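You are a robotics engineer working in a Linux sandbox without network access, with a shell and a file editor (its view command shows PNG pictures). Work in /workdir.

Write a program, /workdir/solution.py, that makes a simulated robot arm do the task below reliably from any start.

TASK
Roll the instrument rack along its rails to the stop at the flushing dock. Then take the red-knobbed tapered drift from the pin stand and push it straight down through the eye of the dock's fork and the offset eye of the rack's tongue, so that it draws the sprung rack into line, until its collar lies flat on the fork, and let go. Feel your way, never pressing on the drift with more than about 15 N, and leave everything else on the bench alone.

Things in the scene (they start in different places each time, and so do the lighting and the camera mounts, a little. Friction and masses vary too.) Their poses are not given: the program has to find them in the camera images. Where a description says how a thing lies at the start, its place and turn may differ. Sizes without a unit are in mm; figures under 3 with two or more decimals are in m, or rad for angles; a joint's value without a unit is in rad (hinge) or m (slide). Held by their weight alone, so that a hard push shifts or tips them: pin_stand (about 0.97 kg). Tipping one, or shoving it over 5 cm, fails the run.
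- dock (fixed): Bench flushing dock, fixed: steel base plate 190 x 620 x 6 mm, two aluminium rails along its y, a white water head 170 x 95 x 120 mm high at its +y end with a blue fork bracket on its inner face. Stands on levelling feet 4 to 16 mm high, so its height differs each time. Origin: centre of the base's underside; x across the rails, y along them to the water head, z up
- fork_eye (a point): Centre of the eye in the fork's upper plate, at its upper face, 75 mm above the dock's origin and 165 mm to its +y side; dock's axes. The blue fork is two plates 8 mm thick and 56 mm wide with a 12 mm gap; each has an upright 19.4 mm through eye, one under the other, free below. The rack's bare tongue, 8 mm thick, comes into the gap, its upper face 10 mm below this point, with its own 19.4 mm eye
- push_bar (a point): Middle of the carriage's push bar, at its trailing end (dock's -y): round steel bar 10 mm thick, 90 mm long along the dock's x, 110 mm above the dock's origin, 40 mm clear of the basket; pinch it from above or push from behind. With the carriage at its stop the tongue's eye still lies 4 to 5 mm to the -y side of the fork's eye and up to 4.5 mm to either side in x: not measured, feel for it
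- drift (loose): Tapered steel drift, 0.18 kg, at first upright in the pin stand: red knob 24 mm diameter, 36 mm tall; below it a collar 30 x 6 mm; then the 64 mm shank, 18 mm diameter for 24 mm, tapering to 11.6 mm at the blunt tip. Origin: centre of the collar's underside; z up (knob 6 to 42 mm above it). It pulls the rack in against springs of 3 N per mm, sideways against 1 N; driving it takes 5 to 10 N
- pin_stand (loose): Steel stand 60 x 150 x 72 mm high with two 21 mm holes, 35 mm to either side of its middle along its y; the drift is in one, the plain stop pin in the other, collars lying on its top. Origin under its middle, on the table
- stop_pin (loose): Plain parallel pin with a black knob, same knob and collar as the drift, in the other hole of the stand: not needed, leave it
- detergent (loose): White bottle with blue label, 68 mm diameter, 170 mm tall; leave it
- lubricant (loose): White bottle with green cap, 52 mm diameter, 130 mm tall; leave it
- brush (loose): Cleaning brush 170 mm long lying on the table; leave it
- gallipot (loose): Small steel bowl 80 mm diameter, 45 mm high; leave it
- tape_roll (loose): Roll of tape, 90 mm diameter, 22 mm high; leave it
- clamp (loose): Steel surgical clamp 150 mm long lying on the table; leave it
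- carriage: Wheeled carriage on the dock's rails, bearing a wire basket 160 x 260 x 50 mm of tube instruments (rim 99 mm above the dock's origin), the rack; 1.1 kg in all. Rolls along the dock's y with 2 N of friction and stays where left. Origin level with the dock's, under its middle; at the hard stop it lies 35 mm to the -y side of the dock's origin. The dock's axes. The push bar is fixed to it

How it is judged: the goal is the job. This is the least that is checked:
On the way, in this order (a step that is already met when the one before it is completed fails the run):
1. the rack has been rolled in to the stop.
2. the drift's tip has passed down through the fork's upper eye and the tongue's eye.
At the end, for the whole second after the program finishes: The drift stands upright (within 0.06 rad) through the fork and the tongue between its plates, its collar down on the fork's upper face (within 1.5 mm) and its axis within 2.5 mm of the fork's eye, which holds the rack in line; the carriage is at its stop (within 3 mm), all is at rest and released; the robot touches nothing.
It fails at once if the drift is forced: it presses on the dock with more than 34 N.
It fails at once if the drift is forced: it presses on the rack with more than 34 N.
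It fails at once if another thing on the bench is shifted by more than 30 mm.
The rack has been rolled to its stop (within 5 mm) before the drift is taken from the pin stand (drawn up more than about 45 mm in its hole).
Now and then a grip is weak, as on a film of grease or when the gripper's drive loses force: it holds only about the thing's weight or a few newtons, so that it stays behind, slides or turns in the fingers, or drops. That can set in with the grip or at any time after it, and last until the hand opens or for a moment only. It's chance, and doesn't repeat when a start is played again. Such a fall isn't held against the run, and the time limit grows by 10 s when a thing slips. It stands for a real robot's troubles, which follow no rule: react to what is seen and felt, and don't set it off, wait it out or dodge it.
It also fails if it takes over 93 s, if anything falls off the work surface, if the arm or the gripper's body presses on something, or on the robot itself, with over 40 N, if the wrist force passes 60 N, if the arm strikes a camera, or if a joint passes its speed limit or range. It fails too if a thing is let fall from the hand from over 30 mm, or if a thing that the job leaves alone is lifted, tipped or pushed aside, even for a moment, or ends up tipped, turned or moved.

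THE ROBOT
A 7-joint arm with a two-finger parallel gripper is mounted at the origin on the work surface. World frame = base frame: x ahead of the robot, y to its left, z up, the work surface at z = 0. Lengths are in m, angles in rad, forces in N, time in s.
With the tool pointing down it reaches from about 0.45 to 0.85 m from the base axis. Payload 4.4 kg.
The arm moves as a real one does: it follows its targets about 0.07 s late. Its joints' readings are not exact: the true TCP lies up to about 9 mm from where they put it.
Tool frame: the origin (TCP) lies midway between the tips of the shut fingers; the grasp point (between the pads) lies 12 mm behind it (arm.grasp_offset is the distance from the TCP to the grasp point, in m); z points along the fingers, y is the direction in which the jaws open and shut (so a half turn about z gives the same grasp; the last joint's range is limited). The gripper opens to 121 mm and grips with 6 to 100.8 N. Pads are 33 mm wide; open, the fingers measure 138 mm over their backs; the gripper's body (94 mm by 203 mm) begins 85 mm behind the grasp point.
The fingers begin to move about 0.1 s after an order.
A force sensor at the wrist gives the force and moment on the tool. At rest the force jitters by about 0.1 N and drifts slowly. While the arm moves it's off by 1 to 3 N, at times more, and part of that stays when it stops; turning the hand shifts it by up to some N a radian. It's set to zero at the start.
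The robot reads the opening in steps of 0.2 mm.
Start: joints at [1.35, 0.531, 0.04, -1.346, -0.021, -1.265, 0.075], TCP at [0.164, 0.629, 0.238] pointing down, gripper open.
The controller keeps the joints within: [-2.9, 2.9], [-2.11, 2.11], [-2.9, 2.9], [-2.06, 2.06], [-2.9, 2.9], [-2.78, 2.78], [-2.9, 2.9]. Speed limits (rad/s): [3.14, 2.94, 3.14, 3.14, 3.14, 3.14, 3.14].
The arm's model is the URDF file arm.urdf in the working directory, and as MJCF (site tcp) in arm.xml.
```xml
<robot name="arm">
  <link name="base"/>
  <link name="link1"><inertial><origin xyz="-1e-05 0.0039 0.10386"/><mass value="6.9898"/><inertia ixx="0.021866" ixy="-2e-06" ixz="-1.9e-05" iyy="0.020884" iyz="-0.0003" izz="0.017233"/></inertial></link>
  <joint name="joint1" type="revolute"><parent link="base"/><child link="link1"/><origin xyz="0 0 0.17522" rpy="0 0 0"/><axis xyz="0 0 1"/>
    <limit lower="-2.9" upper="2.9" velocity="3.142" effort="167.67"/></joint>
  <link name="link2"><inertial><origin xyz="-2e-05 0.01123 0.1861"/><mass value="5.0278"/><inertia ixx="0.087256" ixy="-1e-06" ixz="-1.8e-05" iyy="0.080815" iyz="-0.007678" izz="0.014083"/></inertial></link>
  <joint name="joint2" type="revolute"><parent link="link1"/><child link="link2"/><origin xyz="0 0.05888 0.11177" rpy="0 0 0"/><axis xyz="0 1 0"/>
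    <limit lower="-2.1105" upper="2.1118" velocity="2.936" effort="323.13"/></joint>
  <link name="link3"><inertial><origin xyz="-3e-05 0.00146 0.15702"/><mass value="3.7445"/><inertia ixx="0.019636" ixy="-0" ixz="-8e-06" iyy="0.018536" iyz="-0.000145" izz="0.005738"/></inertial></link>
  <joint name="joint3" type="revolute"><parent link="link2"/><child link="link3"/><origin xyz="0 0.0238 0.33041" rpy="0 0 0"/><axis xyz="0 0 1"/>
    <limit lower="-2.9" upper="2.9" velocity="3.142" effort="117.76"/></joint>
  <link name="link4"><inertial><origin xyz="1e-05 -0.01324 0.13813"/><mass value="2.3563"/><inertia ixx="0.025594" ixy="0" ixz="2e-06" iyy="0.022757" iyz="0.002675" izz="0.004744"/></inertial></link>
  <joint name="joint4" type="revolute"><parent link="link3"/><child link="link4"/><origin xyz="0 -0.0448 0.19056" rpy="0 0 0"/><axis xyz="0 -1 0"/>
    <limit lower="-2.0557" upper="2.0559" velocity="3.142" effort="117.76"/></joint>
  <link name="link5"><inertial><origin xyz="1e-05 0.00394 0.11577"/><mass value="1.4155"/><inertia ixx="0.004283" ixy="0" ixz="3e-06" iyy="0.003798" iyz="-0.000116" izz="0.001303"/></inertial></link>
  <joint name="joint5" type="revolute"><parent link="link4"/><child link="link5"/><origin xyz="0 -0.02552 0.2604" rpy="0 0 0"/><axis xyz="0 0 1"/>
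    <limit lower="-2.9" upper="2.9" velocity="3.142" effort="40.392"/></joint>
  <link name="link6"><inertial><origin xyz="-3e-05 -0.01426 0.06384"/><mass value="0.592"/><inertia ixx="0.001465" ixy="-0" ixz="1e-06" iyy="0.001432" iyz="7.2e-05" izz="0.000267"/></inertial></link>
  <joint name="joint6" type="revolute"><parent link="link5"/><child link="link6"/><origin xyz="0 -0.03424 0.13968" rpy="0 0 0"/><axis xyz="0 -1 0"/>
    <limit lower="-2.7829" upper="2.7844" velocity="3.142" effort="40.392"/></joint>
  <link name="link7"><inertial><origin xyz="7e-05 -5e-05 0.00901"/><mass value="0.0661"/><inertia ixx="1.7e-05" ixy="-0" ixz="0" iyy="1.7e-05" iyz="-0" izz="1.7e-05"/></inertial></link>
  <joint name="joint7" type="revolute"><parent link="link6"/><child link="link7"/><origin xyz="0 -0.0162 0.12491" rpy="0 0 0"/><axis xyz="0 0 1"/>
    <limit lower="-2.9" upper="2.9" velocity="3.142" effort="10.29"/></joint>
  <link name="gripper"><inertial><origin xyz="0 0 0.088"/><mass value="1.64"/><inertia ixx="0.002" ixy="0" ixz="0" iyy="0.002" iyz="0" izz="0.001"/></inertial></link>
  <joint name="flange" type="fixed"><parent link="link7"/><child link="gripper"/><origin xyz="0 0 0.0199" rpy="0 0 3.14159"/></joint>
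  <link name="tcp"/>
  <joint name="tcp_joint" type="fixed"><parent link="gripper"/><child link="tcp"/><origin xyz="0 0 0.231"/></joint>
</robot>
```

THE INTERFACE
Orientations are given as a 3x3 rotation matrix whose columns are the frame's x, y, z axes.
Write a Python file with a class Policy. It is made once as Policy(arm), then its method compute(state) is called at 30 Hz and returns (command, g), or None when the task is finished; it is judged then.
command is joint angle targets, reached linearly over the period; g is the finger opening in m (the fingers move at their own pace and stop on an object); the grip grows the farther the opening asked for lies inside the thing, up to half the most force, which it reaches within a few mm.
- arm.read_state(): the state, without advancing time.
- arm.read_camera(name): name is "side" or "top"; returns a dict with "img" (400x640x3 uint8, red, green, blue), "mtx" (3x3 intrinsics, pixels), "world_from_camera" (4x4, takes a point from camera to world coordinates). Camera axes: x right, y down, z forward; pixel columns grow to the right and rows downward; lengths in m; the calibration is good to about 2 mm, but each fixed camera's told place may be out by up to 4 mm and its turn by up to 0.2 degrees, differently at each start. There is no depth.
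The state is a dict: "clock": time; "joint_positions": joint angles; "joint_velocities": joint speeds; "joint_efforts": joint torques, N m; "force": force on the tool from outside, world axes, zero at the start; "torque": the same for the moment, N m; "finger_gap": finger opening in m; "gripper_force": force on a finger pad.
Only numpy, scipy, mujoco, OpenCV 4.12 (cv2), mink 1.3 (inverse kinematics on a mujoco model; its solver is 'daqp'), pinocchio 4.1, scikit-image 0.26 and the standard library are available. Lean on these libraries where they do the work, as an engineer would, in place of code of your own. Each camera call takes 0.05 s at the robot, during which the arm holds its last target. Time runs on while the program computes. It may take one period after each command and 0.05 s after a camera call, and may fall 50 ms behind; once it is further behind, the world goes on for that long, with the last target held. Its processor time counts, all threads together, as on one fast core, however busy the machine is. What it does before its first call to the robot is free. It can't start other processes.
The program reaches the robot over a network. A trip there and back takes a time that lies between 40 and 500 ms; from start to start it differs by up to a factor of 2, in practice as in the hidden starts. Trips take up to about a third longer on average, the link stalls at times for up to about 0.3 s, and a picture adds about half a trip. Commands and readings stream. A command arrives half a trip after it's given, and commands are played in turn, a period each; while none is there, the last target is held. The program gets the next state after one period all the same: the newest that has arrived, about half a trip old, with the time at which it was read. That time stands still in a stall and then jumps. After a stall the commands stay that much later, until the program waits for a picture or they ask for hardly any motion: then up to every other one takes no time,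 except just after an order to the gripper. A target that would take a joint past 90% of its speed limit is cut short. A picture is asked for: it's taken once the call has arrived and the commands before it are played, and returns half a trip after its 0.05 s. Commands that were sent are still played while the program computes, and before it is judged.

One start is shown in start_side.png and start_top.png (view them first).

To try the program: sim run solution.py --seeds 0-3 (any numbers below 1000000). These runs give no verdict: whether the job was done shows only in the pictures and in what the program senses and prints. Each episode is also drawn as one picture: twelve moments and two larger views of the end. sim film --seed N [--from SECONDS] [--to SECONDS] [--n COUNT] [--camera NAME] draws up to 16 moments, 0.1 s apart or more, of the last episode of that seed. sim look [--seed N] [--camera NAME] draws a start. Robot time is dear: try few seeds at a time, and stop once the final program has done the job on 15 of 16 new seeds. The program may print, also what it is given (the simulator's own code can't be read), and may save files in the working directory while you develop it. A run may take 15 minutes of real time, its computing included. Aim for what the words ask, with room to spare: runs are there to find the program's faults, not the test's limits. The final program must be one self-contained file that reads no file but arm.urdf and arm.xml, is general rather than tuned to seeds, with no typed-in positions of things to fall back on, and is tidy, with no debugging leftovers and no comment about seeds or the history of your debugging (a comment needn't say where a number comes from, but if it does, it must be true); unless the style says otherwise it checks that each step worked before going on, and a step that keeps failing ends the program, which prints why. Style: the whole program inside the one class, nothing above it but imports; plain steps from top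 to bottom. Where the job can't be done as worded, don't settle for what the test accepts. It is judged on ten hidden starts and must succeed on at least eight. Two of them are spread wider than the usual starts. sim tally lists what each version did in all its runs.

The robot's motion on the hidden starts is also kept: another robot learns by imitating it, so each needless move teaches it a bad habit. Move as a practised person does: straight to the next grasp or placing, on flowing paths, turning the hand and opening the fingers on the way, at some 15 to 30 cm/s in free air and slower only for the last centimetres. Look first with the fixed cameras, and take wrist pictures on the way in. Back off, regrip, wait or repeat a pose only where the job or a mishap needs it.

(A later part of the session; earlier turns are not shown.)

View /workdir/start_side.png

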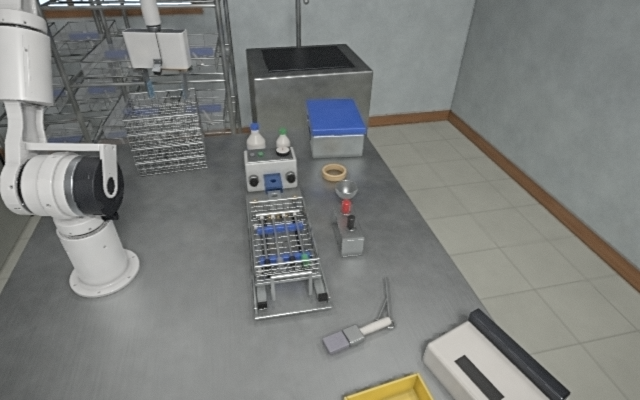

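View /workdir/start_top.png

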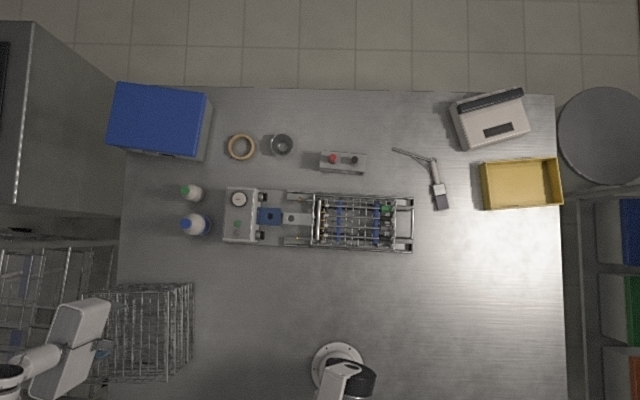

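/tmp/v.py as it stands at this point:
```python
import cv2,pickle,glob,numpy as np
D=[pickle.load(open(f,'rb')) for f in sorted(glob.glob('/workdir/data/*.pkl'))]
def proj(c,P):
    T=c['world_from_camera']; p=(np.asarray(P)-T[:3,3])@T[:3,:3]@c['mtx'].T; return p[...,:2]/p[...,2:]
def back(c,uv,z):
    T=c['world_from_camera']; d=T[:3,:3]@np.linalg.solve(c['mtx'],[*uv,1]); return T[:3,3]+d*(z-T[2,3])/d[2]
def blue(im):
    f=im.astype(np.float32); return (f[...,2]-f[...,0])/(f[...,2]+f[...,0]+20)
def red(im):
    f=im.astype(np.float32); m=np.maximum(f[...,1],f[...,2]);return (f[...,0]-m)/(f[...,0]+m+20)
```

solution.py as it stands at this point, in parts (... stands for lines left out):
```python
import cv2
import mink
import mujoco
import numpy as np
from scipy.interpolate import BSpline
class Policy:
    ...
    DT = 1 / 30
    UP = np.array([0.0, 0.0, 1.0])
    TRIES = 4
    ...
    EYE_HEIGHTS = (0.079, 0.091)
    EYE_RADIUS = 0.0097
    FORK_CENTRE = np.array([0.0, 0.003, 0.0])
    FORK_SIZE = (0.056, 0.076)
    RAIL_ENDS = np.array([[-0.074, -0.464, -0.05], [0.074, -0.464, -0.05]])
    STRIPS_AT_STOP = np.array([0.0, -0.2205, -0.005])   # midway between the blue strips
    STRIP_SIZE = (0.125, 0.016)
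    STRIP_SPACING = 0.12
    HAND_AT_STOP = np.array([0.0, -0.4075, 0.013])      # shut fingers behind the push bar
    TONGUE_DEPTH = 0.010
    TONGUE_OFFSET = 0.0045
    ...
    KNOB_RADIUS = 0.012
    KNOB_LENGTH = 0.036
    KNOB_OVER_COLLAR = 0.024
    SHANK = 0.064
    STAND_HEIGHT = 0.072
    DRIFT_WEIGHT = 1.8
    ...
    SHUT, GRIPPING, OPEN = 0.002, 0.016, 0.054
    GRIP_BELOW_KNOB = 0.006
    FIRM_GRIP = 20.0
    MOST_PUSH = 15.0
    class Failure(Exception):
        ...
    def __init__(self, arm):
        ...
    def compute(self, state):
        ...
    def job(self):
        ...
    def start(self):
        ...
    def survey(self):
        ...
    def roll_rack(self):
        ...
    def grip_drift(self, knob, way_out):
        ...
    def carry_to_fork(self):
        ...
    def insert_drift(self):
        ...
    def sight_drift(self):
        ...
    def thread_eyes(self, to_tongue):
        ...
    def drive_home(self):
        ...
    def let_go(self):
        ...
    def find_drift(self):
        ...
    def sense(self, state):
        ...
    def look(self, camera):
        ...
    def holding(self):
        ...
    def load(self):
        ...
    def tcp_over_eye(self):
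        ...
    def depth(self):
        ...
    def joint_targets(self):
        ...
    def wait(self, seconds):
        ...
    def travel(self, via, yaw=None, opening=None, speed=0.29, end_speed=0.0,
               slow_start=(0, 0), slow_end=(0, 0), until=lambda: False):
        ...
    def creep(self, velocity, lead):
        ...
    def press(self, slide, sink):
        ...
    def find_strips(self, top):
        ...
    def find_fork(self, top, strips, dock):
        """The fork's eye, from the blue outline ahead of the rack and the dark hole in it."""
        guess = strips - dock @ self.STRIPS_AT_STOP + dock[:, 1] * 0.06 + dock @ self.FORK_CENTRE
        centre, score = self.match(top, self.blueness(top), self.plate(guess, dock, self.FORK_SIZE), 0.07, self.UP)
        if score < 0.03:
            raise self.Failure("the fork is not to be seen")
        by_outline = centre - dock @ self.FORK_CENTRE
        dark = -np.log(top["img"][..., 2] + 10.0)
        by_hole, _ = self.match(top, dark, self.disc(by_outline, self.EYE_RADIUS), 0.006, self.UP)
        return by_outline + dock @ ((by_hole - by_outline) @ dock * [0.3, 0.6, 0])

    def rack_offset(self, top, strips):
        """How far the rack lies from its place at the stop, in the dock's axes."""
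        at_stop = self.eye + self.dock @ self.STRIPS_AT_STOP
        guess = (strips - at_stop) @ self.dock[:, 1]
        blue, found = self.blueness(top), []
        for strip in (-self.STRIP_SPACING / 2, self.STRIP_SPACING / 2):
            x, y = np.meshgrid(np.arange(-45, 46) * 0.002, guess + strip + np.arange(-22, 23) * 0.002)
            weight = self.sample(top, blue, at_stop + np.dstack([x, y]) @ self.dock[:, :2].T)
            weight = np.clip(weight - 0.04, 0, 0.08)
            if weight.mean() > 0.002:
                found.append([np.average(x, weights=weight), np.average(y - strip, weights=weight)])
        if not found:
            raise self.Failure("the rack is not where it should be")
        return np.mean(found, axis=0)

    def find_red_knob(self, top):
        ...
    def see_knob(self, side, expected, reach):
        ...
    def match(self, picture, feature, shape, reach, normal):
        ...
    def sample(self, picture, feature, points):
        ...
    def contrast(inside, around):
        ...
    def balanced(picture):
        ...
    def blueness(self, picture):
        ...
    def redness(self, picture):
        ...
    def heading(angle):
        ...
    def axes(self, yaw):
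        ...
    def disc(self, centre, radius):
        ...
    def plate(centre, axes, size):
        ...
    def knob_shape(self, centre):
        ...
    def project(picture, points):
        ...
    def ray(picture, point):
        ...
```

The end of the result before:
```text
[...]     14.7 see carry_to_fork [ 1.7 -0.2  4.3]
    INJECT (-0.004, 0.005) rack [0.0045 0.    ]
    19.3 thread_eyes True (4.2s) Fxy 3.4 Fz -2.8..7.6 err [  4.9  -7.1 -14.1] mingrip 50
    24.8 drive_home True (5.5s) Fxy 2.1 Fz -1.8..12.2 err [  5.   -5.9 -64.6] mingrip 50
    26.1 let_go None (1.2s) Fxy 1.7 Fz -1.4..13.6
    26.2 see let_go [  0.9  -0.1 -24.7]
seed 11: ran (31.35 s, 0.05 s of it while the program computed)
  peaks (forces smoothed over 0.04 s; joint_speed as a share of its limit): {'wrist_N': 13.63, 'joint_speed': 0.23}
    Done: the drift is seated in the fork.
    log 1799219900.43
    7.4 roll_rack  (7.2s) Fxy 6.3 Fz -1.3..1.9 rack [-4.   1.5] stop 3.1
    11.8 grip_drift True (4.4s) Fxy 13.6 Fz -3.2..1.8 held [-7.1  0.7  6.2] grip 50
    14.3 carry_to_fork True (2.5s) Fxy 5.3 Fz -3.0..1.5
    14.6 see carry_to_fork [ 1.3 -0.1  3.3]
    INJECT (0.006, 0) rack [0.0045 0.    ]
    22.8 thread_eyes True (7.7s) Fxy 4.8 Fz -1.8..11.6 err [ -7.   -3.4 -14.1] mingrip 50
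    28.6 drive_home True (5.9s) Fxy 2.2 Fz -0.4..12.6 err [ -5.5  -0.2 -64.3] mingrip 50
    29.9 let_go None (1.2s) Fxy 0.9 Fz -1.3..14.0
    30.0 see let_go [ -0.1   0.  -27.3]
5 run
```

```bash
cd /workdir; time (for s in $(seq 500 559); do sim look --seed $s --camera top >/dev/null; done); cat > /tmp/t2.py <<'E'
import sys; sys.path[:0]=['/workdir','/tmp']
from v import *
from solution import Policy
class P(Policy):
    def match(s,*a):
        r=super().match(*a); s.M.append((*r,a[2].mean(0))); return r
T=[];rows=[]
for s in range(500,560):
    top=dict(D[2]['top'],img=cv2.imread(f'/workdir/pics/look_{s}.png')[...,::-1].copy())
    p=P(None); p.M=[]
    try:
        st,yaw=p.find_strips(top); e=p.find_fork(top,st,p.axes(yaw)); k=p.find_red_knob(top)
    except Exception as x: print(s,x); continue
    rows.append([s,p.M[0][1],p.M[2][1],*((p.M[1][0]-p.M[1][2])[:2]*1e3)])
    im=top['img'].copy()
    for q in (st,e,k): cv2.circle(im,tuple(np.round(proj(top,q)).astype(int).tolist()),6,(255,255,0))
    T.append(im[120:290,210:410])
r=np.array(rows); np.set_printoptions(precision=3,suppress=True)
print(r[np.argsort(r[:,1])[:6]]); print(r[:,2].min(), r[:,3:].std(0), abs(r[:,3:]).max(0))
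T+=[T[0]*0]*(60-len(T))
cv2.imwrite('/tmp/a.png',np.vstack([np.hstack(T[i:i+10]) for i in range(0,60,10)])[...,::-1])
E
python /tmp/t2.py; rm pics/look_5??.png
```

View /tmp/a.png

```text

real	11m22.727s
user	0m3.246s
sys	0m0.887s
[ WARN:0@1.179] global loadsave.cpp:275 findDecoder imread_('/workdir/pics/look_500.png'): can't open/read file: check file path/integrity
Traceback (most recent call last):
  File "/tmp/t2.py", line 9, in <module>
    top=dict(D[2]['top'],img=cv2.imread(f'/workdir/pics/look_{s}.png')[...,::-1].copy())
                             ~~~~~~~~~~~~~~~~~~~~~~~~~~~~~~~~~~~~~~~~~^^^^^^^^^^
TypeError: 'NoneType' object is not subscriptable
rm: cannot remove 'pics/look_5??.png': No such file or directory
```

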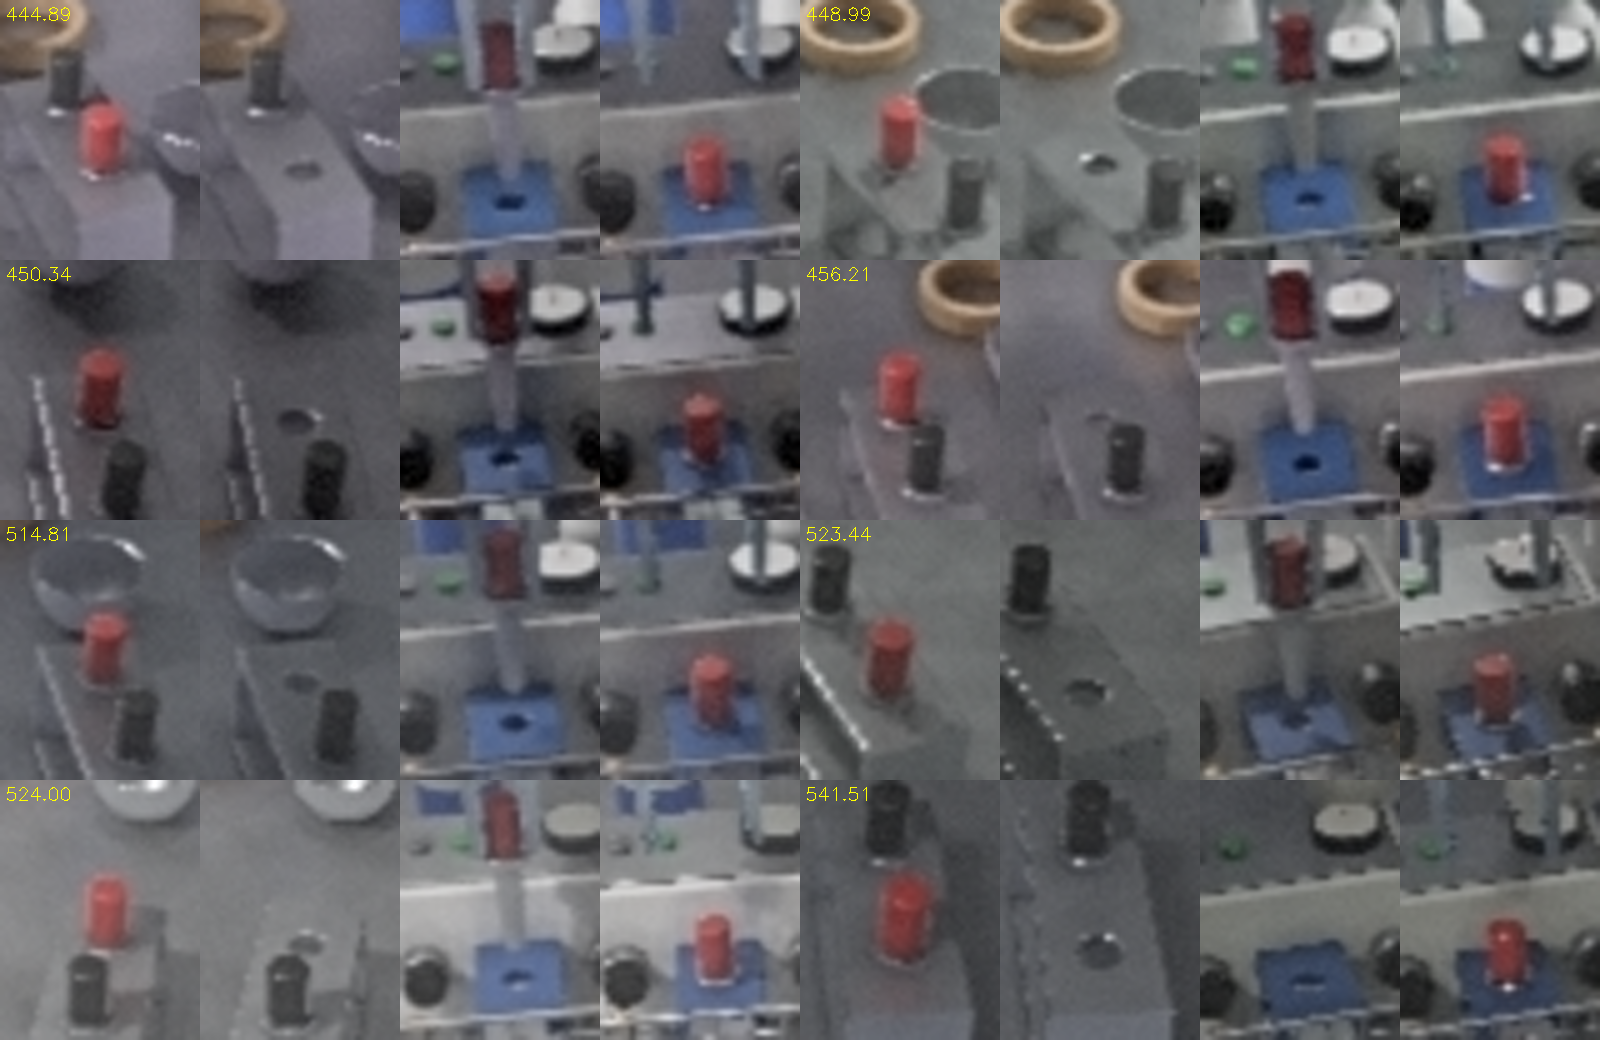

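```bash
cd /workdir; ls pics | grep look | sort -V | sed -n '1,4p;$p'; sed -i "s|for s in range(500,560):|for s,fn in enumerate(sorted(glob.glob('/workdir/pics/look_*.png'),key=lambda f:int(f.split('_')[-1][:-4]))[-60:]):|; s|f'/workdir/pics/look_{s}.png'|fn|" /tmp/t2.py; python /tmp/t2.py
```

View /tmp/a.png

```text
look_1.png
look_2.png
look_3.png
look_4.png
look_62.png
[[12.     0.049  0.119  2.625  5.923]
 [26.     0.063  0.112  0.528  3.211]
 [50.     0.074  0.102  1.048  3.21 ]
 [21.     0.081  0.11  -1.581  1.571]
 [ 0.     0.081  0.089  4.754  5.948]
 [53.     0.082  0.094  1.582 -0.51 ]]
0.07759645581245422 [2.307 2.63 ] [5.845 6.073]
```

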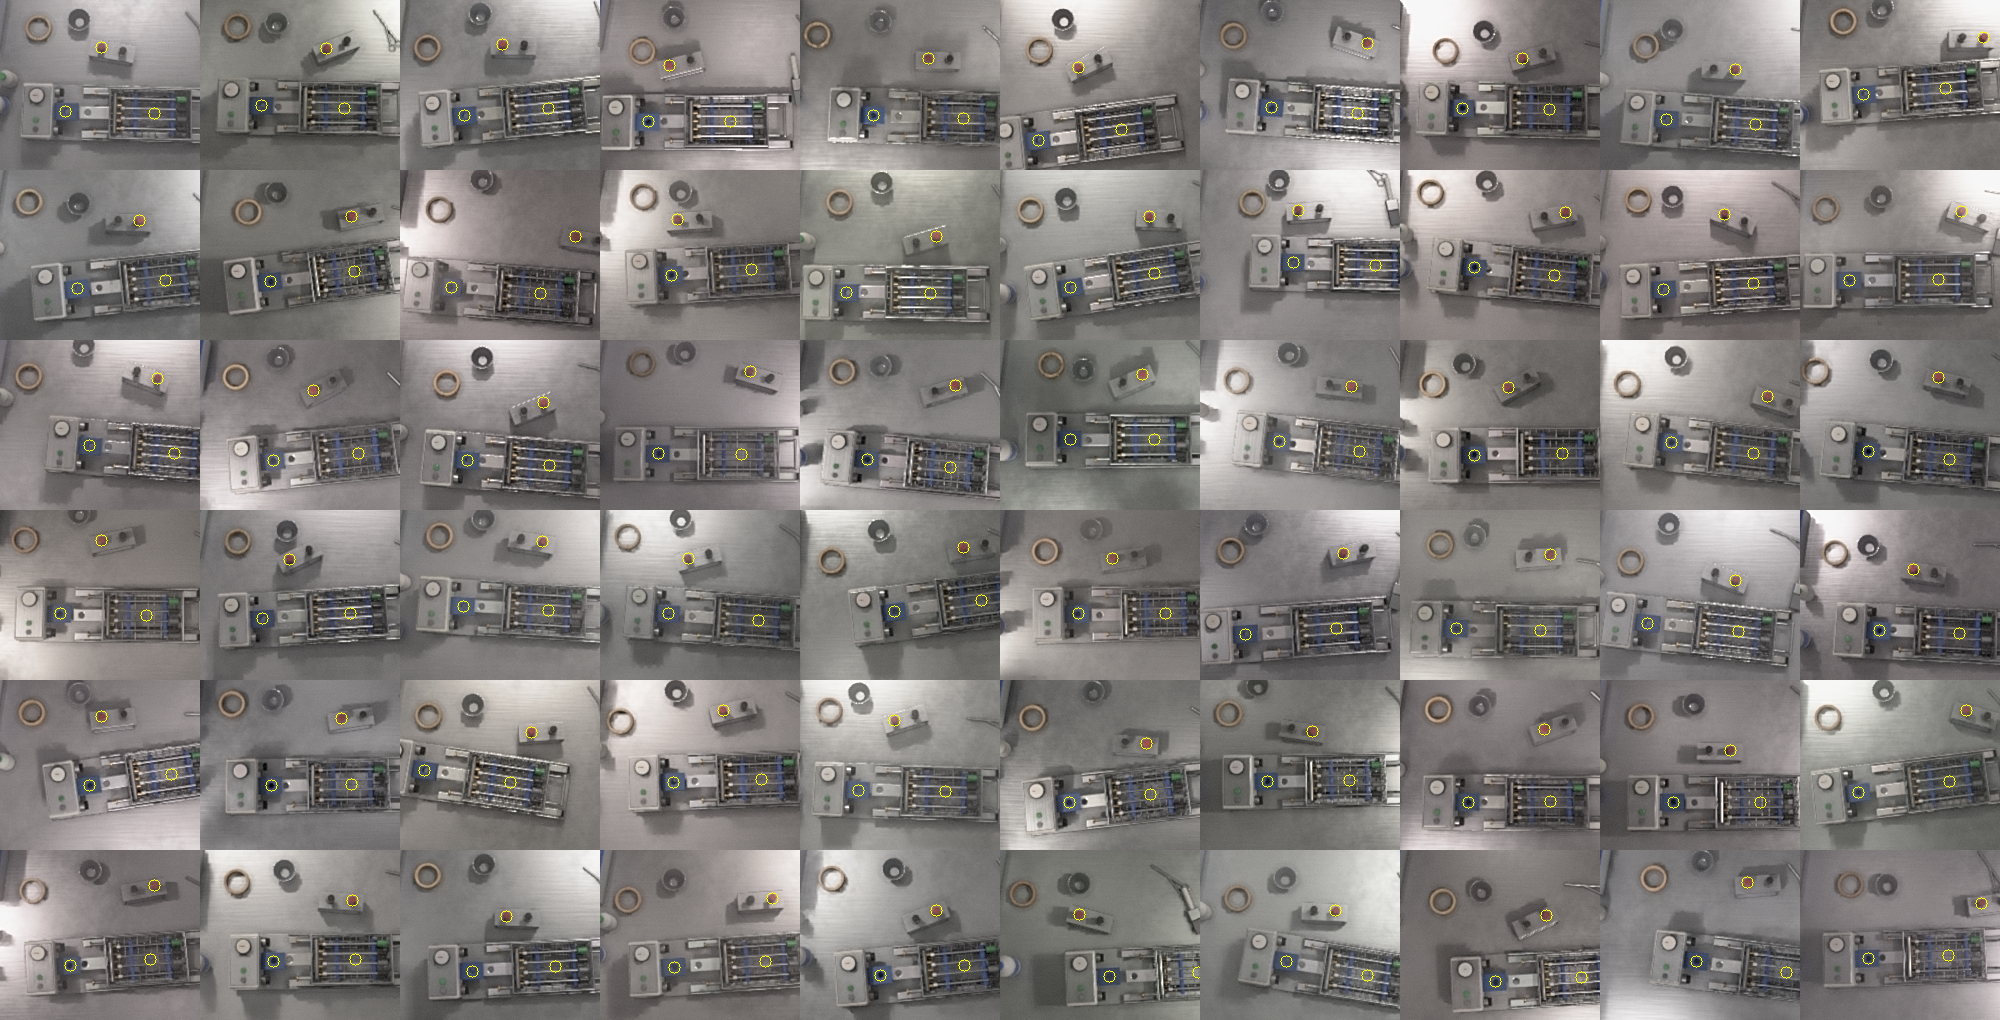

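```bash
cd /workdir; cat > /tmp/t3.py <<'E'
import sys; sys.path[:0]=['/workdir','/tmp']
from v import *
from solution import Policy
class P(Policy):
    def match(s,*a):
        r=super().match(*a); s.M.append((*r,a[2].mean(0))); return r
T=[]
for s,fn in enumerate(sorted(glob.glob('/workdir/pics/look_*.png'),key=lambda f:int(f.split('_')[-1][:-4]))[-60:]):
    top=dict(D[2]['top'],img=cv2.imread(fn)[...,::-1].copy())
    p=P(None); p.M=[]
    st,yaw=p.find_strips(top); e=p.find_fork(top,st,p.axes(yaw))
    g=np.arange(-.05,.05,.0005); im=rect(top,top['img'],e,yaw,g,-g); im=np.clip(im*1.6,0,255).astype(np.uint8)
    for q,c in ((p.M[1][0],(255,255,0)),(p.M[1][2],(255,0,0))):
        d=(q-e)@p.axes(yaw)/.0005; cv2.circle(im,(int(100+d[0]),int(100-d[1])),2,c,-1)
    cv2.putText(im,str(s),(3,15),0,.5,(0,255,0)); T.append(im)
cv2.imwrite('/tmp/a.png',np.vstack([np.hstack(T[i:i+10]) for i in range(0,60,10)])[...,::-1])
E
python /tmp/t3.py
```

View /tmp/a.png

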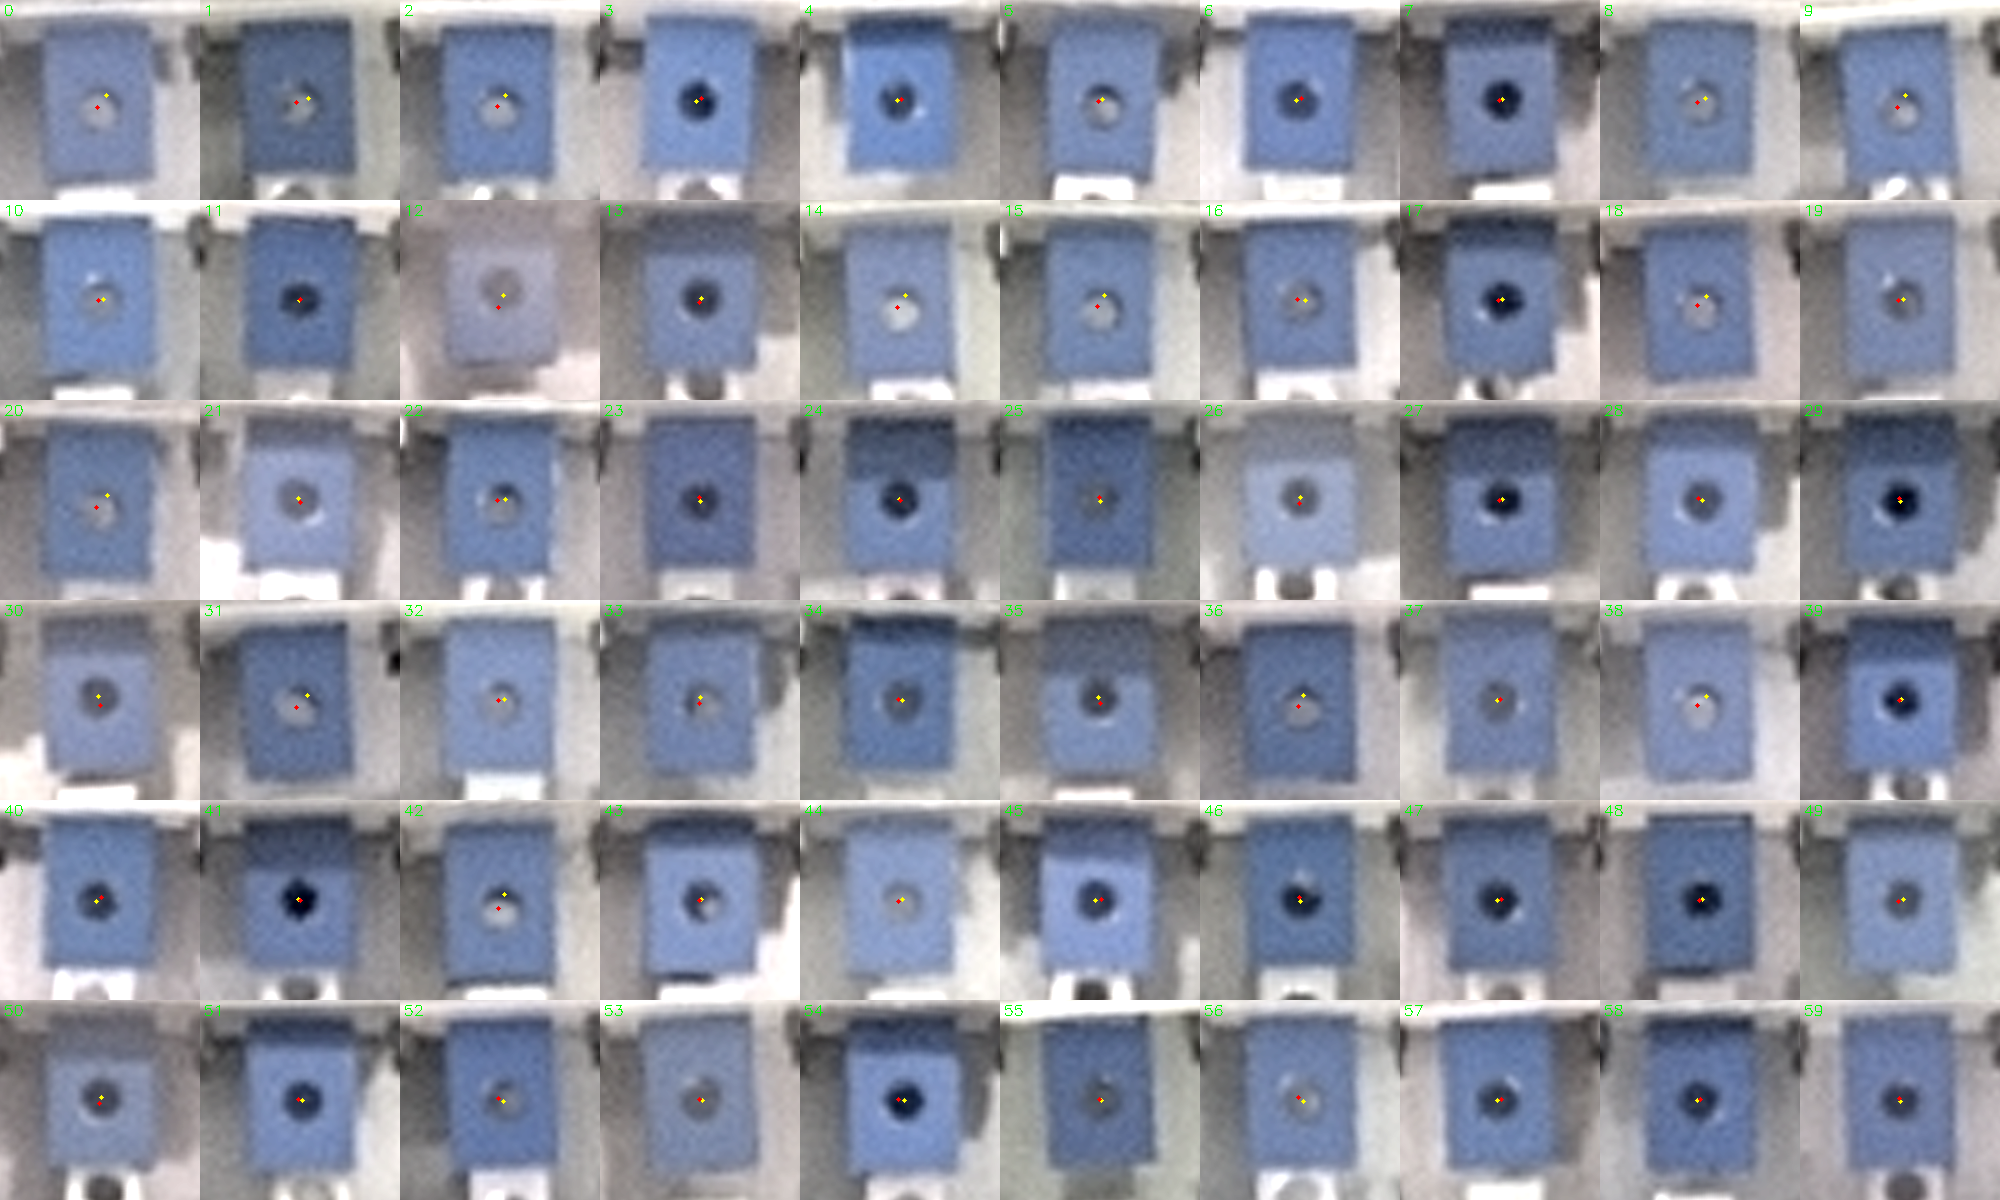

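```bash
cd /workdir; python - <<'E'
s=open('solution.py').read()
def rep(a,b):
    global s
    assert s.count(a)==1,a
    s=s.replace(a,b)
def between(a,b,new):
    global s
    i=s.index(a); j=s.index(b,i); s=s[:i]+new+s[j:]
rep("the blue outline ahead of the rack and the dark hole in it","the blue outline ahead of the rack and the hole in it")
rep('''        if score < 0.03:
            raise self.Failure("the fork''','''        if score < 0.015:
            raise self.Failure("the fork''')
between('''        dark = -np.log(top["img"][..., 2] + 10.0)\n        by_hole''',"    def rack_offset",'''
        # The hole is dark or pale, as the light falls, but never the colour of the plate round it.
        colour = np.log(np.float32(top["img"][..., ::2]) + 10)
        plate = np.median(self.sample(top, colour, self.disc(by_outline, 0.018)[None])[0], axis=0)
        unlike = np.abs(colour - plate).sum(axis=2)
        by_hole, _ = self.match(top, unlike, self.disc(by_outline, self.EYE_RADIUS), 0.011, self.UP)
        return by_outline + dock @ ((by_hole - by_outline) @ dock * [0.4, 0.7, 0])

''')
open('solution.py','w').write(s)
E
python /tmp/t3.py; cat > /tmp/t4.py <<'E'
import sys; sys.path[:0]=['/workdir','/tmp']
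from v import *
from solution import Policy
from scipy import ndimage as ni
class A:
    def __init__(s,d): s.d=d
    def read_camera(s,n): return s.d[n]
    def read_state(s): return s.d['st']
for i,d in enumerate(D):
    p=Policy(A(d)); p.sense(d['st']); p.survey(); side=d['side']
    dark=-np.log(side['img'][...,2]+10.)
    keep=[]; o=cv2.matchTemplate
    cv2.matchTemplate=lambda *a:(keep.append(o(*a)),keep[-1])[1]
    p.match(dict(side,mtx=side['mtx']+np.outer([*p.side_shift,0],[0,0,1])),dark,p.disc(p.eye,.0097),.032,p.UP); cv2.matchTemplate=o
    S=keep[0]; n=len(S)//2; r=np.hypot(*np.mgrid[-n:n+1,-n:n+1]); S2=np.where(r>25,S,-1); v,u=np.unravel_index(S2.argmax(),S.shape)
    print(i,'shift px',p.side_shift.round(1),'true %.2f false %.2f'%(S[n,n],S2.max()),'at px',round((u-n)/6,1),round((v-n)/6,1))
E
python /tmp/t4.py
```

View /tmp/a.png

```text
0 shift px [0.2 1. ] true 0.50 false 0.55 at px 5.7 8.0
1 shift px [-0.4  1.1] true 0.59 false 0.47 at px 2.0 8.0
2 shift px [ 1.1 -0.1] true 0.85 false 0.52 at px -2.5 7.8
3 shift px [ 0.9 -0.1] true 0.53 false 0.40 at px 1.3 7.8
4 shift px [-0.5  0.1] true 0.42 false 0.15 at px 4.0 8.3
5 shift px [-0.8  0.1] true 0.59 false 0.87 at px 1.7 9.8
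6 shift px [-0.4  0.1] true 0.48 false 0.26 at px 1.3 7.3
7 shift px [-0.3  0.1] true 0.36 false 0.19 at px 2.2 7.0
8 shift px [-0.2  0. ] true 0.41 false 0.63 at px -2.2 9.2
9 shift px [-2.7  0.4] true 0.38 false 0.24 at px 2.7 7.8
10 shift px [ 0.4 -0.1] true 0.34 false 0.21 at px 1.8 8.0
11 shift px [-1.7  0.2] true 0.67 false 1.10 at px 2.5 9.3
12 shift px [ 0.9 -0.1] true 0.31 false 0.22 at px -0.5 10.0
13 shift px [-0.2  0. ] true 0.34 false 0.39 at px -0.3 9.5
14 shift px [-0.1  0. ] true 0.48 false 0.20 at px -4.5 10.0
15 shift px [0.7 0.4] true 0.43 false 0.39 at px 5.3 8.2
16 shift px [ 1.4 -0.2] true 0.67 false 0.56 at px 6.5 7.2
17 shift px [ 1.5 -0.2] true 0.43 false 0.18 at px 3.0 8.5
18 shift px [-0.5  0.1] true 0.43 false 0.28 at px 10.0 10.0
19 shift px [-0.1  0. ] true 0.37 false 0.30 at px -6.3 9.2
```

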